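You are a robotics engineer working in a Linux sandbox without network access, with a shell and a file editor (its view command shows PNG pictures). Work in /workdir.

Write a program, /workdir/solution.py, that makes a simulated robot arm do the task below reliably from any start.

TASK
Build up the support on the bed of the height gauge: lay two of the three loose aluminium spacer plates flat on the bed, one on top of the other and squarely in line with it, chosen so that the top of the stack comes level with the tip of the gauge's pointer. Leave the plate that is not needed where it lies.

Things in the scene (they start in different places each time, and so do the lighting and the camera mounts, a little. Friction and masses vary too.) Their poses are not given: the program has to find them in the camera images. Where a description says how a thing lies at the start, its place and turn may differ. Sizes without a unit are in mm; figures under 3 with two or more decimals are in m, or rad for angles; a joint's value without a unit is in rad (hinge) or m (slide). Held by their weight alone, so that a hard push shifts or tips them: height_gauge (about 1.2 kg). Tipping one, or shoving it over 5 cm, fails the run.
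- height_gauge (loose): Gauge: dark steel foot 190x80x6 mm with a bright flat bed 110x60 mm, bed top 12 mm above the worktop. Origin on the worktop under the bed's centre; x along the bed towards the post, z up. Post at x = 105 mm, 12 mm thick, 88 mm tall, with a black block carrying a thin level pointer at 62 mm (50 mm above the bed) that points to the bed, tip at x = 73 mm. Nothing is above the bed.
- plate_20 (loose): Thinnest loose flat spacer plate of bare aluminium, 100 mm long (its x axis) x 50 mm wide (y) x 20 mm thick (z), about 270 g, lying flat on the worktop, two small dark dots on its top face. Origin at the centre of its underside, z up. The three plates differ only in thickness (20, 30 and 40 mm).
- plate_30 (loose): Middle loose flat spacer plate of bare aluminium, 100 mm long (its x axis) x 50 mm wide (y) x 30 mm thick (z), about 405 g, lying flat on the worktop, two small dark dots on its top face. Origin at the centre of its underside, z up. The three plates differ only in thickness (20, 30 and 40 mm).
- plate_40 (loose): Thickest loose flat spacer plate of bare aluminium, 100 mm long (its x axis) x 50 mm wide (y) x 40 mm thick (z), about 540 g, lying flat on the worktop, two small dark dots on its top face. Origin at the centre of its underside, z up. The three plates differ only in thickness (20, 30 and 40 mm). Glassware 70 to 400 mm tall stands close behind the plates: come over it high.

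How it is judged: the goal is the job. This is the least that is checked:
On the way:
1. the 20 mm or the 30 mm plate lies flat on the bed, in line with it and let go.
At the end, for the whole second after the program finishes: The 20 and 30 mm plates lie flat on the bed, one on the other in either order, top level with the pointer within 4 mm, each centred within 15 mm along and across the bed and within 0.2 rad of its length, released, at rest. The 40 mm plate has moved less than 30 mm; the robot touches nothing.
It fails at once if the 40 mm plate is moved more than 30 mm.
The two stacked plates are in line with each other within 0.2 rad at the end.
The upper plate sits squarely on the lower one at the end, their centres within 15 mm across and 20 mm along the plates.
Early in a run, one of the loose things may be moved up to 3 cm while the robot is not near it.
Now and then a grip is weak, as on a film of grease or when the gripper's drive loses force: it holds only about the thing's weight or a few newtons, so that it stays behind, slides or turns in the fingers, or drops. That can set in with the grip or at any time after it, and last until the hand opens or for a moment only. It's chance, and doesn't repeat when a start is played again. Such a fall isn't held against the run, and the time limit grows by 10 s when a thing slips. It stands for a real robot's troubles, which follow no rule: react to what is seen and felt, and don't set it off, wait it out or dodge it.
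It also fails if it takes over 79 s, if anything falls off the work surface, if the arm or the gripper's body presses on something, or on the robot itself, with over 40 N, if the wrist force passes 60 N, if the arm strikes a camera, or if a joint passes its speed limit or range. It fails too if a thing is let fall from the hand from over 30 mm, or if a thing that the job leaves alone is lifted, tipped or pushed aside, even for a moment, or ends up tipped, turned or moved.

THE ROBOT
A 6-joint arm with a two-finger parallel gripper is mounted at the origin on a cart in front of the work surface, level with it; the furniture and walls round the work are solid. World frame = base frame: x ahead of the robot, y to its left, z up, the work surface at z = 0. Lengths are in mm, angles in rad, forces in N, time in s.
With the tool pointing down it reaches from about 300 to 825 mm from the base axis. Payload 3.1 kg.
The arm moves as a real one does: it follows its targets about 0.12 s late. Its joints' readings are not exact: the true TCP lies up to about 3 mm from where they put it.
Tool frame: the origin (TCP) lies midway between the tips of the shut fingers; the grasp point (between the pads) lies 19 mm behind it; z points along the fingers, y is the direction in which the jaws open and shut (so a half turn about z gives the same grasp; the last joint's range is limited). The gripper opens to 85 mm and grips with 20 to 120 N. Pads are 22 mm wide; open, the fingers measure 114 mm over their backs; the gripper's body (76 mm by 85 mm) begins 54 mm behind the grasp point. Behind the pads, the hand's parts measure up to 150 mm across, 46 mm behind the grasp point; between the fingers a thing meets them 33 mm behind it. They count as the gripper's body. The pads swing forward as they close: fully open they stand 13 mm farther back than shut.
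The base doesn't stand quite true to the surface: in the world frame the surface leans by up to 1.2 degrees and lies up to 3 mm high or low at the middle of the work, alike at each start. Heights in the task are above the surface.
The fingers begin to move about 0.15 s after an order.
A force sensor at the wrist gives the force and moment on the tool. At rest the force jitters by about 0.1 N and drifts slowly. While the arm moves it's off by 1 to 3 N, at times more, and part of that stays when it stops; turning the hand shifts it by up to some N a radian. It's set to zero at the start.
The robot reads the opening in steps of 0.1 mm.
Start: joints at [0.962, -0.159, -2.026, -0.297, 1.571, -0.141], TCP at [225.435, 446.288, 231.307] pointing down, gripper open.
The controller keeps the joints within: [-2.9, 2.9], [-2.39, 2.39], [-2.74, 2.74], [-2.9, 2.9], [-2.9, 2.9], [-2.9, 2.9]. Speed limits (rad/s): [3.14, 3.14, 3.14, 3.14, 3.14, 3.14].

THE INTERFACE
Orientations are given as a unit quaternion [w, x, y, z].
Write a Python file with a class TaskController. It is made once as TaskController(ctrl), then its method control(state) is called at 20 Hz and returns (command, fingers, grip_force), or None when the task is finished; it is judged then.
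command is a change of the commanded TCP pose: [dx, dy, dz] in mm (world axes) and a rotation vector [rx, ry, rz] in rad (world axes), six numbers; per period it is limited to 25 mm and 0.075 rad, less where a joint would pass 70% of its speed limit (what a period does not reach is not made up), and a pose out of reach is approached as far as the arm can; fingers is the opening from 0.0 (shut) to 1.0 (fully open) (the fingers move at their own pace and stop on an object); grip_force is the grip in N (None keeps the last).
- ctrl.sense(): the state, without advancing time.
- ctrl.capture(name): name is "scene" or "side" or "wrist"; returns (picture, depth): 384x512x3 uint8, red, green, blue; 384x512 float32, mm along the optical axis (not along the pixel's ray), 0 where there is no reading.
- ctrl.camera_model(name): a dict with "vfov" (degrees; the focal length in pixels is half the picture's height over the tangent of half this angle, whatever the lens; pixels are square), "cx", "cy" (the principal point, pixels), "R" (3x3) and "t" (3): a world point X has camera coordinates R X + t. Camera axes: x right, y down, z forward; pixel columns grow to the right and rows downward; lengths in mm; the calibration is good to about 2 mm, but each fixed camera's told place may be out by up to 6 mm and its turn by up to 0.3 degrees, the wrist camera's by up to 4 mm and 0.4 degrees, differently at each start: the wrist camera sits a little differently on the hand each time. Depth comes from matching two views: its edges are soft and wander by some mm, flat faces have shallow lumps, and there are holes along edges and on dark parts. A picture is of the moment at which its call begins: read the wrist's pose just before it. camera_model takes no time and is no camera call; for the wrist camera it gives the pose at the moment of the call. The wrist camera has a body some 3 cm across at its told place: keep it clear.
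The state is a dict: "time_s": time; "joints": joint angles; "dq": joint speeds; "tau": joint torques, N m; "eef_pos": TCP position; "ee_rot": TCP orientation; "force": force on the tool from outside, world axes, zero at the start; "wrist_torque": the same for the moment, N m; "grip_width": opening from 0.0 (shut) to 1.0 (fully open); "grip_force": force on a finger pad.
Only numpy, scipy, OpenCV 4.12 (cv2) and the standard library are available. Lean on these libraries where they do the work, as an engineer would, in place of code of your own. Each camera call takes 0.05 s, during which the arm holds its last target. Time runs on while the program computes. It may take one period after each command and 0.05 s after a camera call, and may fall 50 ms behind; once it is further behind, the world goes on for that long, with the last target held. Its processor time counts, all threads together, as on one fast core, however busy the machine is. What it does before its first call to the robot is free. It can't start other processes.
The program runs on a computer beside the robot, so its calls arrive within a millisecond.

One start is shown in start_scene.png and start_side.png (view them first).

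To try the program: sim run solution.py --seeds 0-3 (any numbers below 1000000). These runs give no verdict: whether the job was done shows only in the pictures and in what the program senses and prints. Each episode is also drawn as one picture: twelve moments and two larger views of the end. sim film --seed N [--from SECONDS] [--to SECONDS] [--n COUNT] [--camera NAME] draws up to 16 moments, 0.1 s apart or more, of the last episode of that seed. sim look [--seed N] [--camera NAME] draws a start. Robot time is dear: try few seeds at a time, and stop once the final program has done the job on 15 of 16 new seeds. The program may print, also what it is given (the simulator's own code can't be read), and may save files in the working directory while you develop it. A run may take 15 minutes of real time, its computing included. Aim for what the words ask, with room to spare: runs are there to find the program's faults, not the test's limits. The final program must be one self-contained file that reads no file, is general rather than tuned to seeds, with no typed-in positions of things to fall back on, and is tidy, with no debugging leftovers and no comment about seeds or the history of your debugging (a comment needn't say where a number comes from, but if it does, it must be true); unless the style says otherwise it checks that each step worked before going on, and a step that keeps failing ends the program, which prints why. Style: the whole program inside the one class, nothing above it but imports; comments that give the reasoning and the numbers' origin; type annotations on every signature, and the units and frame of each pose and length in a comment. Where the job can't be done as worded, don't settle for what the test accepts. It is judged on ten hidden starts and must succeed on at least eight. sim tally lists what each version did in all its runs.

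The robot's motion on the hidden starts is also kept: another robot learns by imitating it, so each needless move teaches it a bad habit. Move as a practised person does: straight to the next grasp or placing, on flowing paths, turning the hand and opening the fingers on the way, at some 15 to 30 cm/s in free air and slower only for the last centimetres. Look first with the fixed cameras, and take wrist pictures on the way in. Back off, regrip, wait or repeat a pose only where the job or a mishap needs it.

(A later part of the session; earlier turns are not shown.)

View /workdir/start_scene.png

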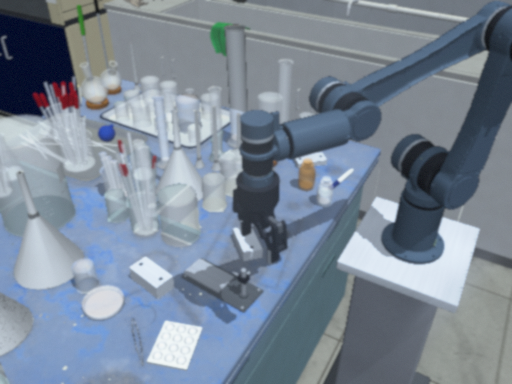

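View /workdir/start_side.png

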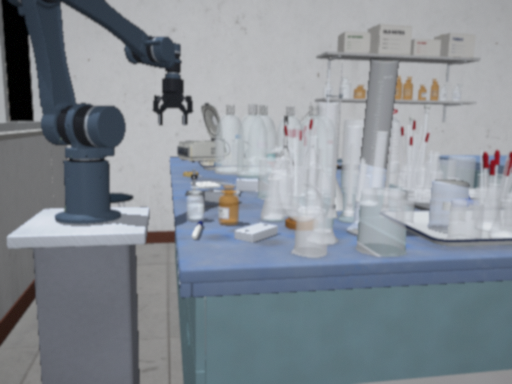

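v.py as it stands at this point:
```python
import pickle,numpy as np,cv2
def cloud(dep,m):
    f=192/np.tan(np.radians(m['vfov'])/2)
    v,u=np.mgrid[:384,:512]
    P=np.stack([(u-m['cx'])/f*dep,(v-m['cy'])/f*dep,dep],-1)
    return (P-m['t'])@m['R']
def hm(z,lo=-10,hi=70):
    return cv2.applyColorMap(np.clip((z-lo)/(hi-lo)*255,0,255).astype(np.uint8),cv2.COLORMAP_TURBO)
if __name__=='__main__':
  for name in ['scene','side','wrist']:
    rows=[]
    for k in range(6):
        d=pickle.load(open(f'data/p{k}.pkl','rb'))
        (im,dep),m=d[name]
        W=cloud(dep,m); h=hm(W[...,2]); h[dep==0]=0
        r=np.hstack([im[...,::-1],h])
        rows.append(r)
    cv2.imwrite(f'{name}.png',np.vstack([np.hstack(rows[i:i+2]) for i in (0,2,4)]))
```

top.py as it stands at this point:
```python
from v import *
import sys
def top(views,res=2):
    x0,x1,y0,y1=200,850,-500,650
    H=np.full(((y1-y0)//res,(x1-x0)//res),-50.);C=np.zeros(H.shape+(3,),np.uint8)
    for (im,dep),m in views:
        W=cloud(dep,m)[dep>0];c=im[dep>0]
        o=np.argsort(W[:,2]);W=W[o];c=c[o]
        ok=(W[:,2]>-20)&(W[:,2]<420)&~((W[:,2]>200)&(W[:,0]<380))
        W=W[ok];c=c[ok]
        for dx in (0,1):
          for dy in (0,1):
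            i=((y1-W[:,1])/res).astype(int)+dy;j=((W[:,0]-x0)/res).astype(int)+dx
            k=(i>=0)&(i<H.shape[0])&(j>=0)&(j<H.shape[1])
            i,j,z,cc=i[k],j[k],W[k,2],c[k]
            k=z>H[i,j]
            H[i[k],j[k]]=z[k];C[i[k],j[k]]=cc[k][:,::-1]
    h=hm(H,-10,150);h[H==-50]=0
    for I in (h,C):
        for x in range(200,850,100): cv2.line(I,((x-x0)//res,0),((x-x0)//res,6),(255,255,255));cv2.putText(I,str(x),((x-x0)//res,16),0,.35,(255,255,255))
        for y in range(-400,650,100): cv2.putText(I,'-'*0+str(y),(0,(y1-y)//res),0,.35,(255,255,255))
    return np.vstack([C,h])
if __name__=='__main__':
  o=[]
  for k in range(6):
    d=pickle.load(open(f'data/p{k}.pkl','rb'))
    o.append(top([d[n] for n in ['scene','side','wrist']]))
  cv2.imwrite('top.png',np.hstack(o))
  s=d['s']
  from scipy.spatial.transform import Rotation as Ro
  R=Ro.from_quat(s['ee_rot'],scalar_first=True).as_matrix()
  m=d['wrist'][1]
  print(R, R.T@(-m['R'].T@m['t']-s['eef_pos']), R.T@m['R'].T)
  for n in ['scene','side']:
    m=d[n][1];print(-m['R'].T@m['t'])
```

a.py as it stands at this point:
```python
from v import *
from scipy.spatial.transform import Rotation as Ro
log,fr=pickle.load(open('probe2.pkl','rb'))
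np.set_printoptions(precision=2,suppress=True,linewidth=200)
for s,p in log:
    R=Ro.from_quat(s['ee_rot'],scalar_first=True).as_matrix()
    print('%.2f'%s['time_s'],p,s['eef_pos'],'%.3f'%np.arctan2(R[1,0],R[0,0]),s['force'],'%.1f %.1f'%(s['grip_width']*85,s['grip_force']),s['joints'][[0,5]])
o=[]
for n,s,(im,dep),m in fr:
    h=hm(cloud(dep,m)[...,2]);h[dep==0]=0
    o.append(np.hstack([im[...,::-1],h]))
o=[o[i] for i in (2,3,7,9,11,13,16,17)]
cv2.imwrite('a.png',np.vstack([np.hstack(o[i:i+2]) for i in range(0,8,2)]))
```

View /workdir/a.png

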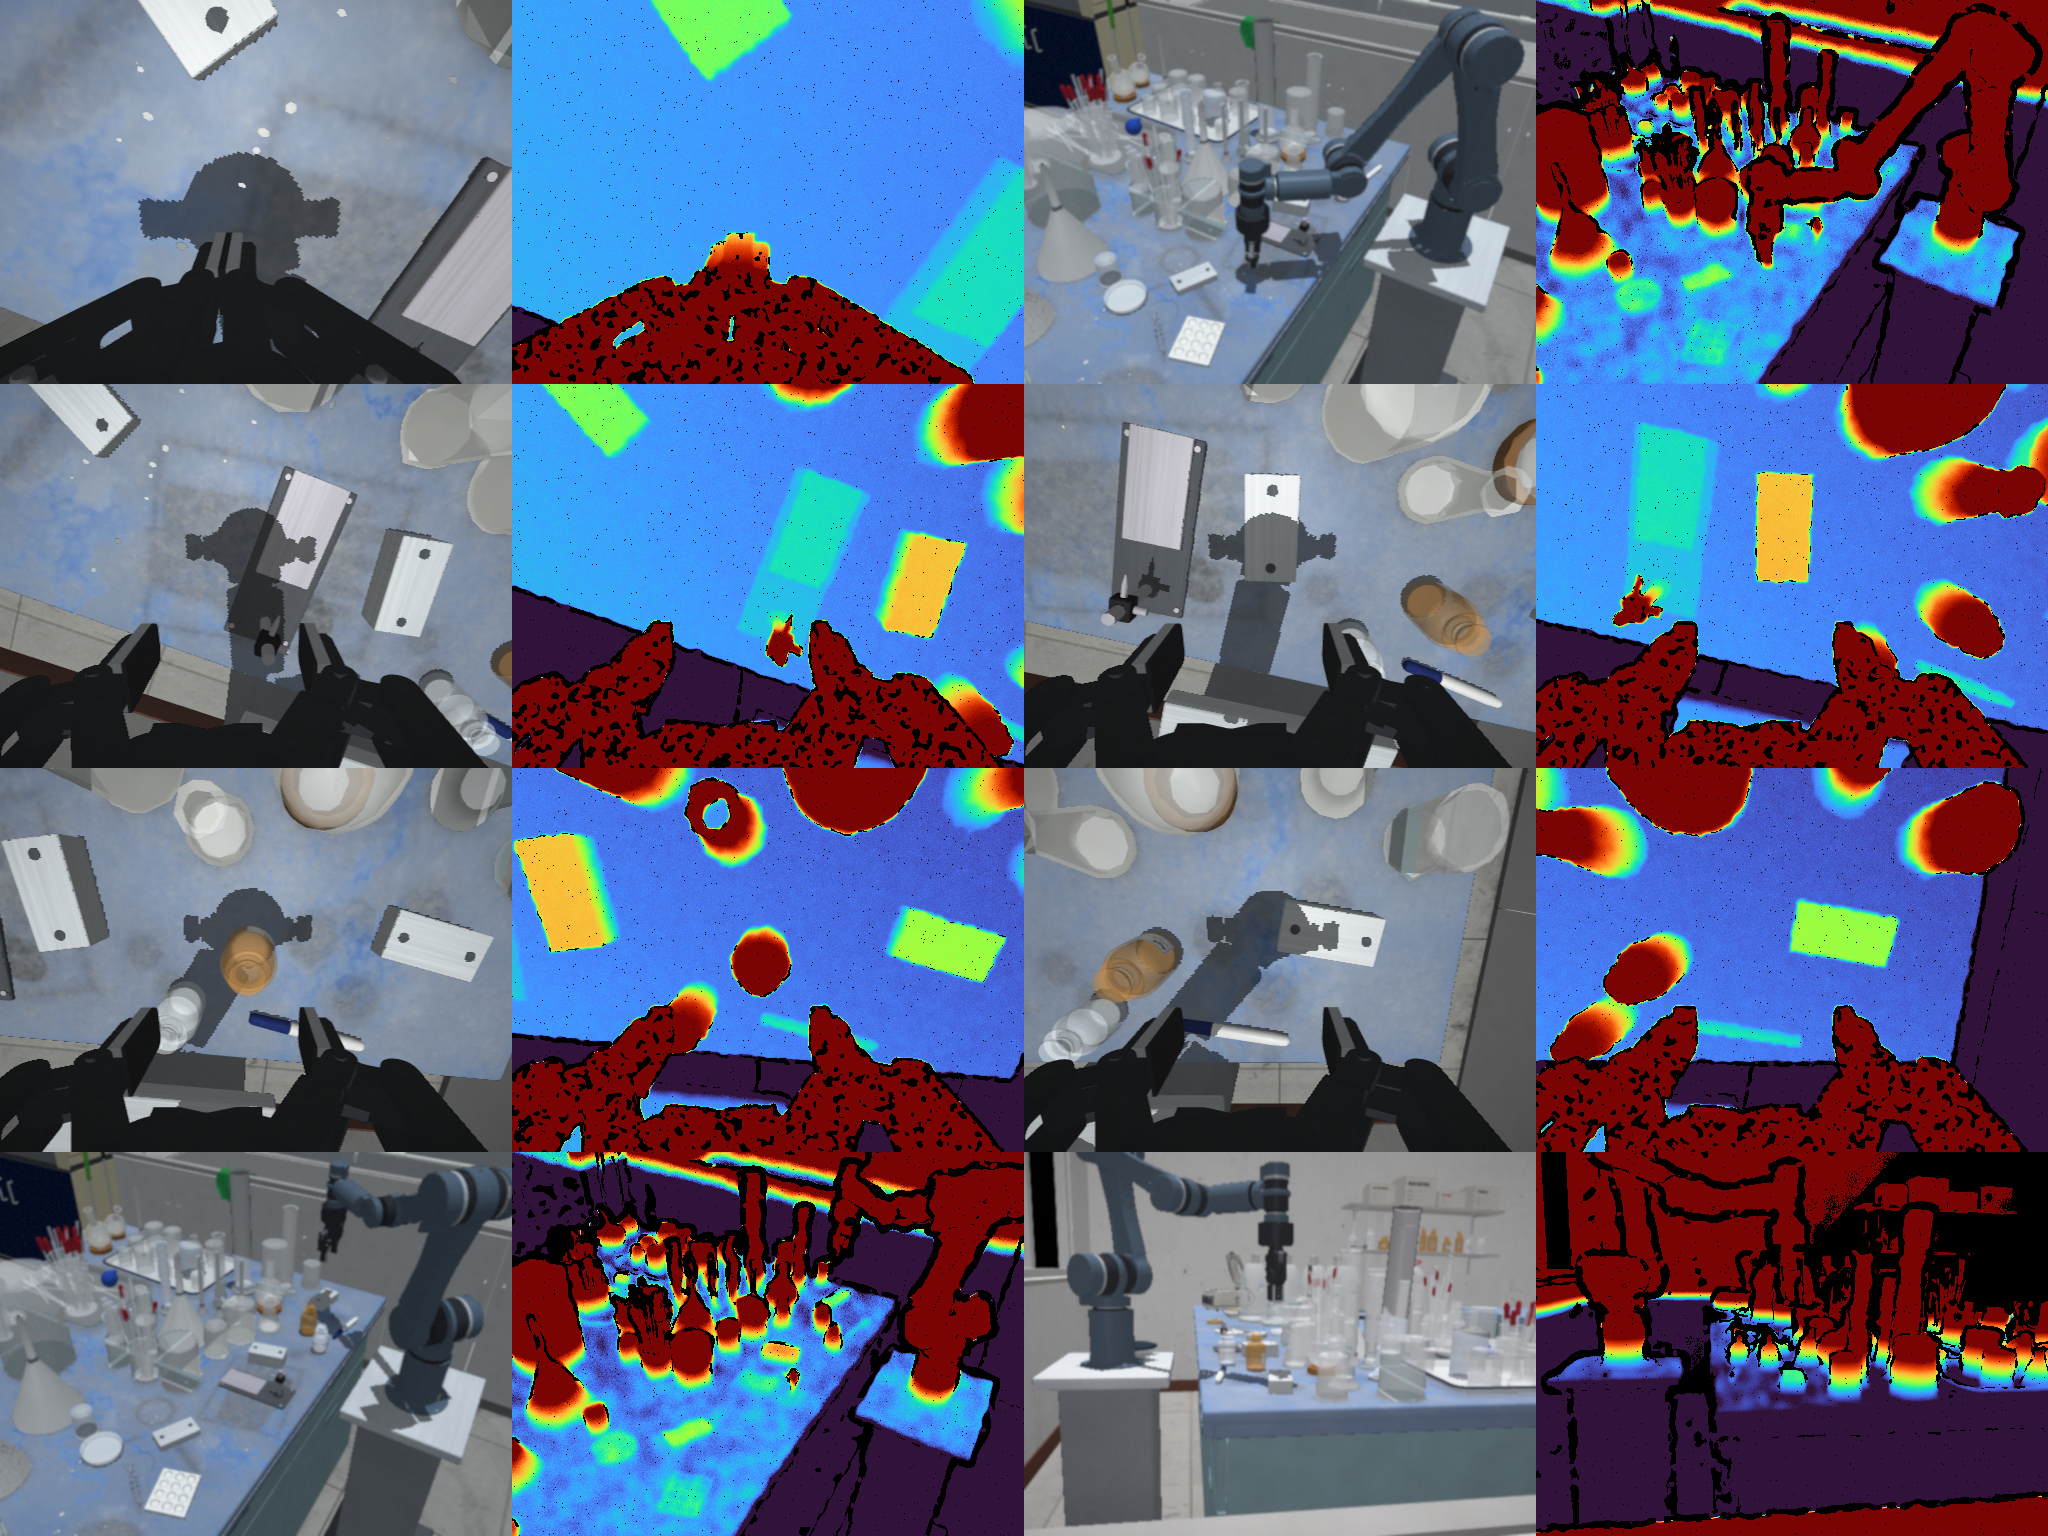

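```bash
cd /workdir; cat > a.py <<'E'
from v import *
from scipy.spatial.transform import Rotation as Ro
log,fr=pickle.load(open('probe2.pkl','rb'))
np.set_printoptions(precision=3,suppress=True,linewidth=200)
def plane(W):
    W=W[(abs(W[:,2])<20)&(W[:,0]>220)&(W[:,0]<700)&(abs(W[:,1])<650)]
    A=np.c_[W[:,:2]-[355,352],np.ones(len(W))];c=np.array([0,0,np.median(W[:,2])])
    for t in (8,5,4,3,3):
        k=abs(A@c-W[:,2])<t;c=np.linalg.lstsq(A[k],W[k,2],rcond=None)[0]
    return c
for n,s,(im,dep),m in fr: print(n,s['eef_pos'],plane(cloud(dep,m)[dep>0]))
for k in range(6):
    d=pickle.load(open(f'data/p{k}.pkl','rb'))
    print([plane(cloud(d[n][0][1],d[n][1])[d[n][0][1]>0]) for n in ('scene','side','wrist')])
img=np.zeros((800,1600,3),np.uint8)
for i,col in ((5,(0,255,0)),(2,(0,0,255))):
    n,s,(im,dep),m=fr[i]
    R=Ro.from_quat(s['ee_rot'],scalar_first=True).as_matrix()
    rng=cv2.dilate(dep,np.ones((3,3)))-cv2.erode(dep,np.ones((3,3)))
    T=(cloud(dep,m)[(dep>0)&(rng<10)]-s['eef_pos'])@R;T=T[(T[:,2]<5)&(abs(T[:,:2]).max(1)<99)&(T[:,2]>-170)]
    img[(700+T[:,2]*4).astype(int),(400+T[:,1]*4).astype(int)]=col
    img[(700+T[:,2]*4).astype(int),(1200+T[:,0]*4).astype(int)]=col
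for z in range(0,170,20): img[700-z*4,:]=90
for y in range(-80,81,20): img[:,400+4*y]=90;img[:,1200+4*y]=90
n,s,(im,dep),m=fr[9];W=cloud(dep,m)
from top import top
t=top([((im,dep),m) for n,s,(im,dep),m in fr if n=='wrist'],1)
t=np.hstack([t[150:950,:450],t[1300:2100,:450]])
cv2.imwrite('a.png',np.hstack([img,t]))
E
python3 a.py
```

View /workdir/a.png

```text
wrist [246.01  430.655 198.621] [-0.013  0.012  5.674]
wrist [307.13  386.871 104.301] [-0.012  0.012  5.858]
wrist [352.314 353.526  35.02 ] [-0.012  0.012  5.87 ]
scene [353.874 352.303  32.791] [-0.007  0.005  5.792]
wrist [353.831 350.833 158.859] [-0.012  0.012  5.802]
wrist [357.088 345.086 176.634] [-0.012  0.012  5.789]
wrist [357.798 307.552 175.982] [-0.012  0.012  5.964]
wrist [360.552 246.706 176.062] [-0.012  0.012  6.163]
wrist [364.797 167.863 176.37 ] [-0.012  0.011  6.281]
wrist [369.367  78.928 176.531] [-0.012  0.01   6.272]
wrist [372.509 -11.95  176.162] [-0.013  0.01   6.095]
wrist [372.976 -97.489 172.081] [-0.014  0.009  5.788]
wrist [ 376.152 -171.451  172.304] [-0.014  0.009  5.522]
wrist [ 381.642 -225.719  173.924] [-0.015  0.009  5.301]
wrist [ 385.925 -253.033  174.951] [-0.015  0.009  5.267]
wrist [ 384.733 -258.632  175.223] [-0.015  0.009  5.213]
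scene [ 384.73  -258.647  175.223] [-0.007  0.005  5.498]
side [ 384.716 -258.675  175.23 ] [-0.014  0.008 -2.182]
[array([-0.018,  0.015,  6.392]), array([-0.011,  0.013,  1.782]), array([-0.015,  0.013,  5.446])]
[array([-0.013,  0.013, -1.975]), array([-0.007,  0.015,  5.957]), array([-0.006,  0.011,  7.174])]
[array([-0.015,  0.016, -1.833]), array([-0.007,  0.014,  2.928]), array([-0.012,  0.011,  6.98 ])]
[array([-0.007,  0.006,  5.582]), array([-0.01 ,  0.006, -4.665]), array([-0.013,  0.012,  5.588])]
[array([-0.013,  0.007,  7.216]), array([-0.011,  0.014,  9.25 ]), array([-0.009,  0.012,  1.832])]
[array([-0.014,  0.008,  8.05 ]), array([-0.014,  0.015,  6.063]), array([-0.011,  0.011,  3.866])]
```

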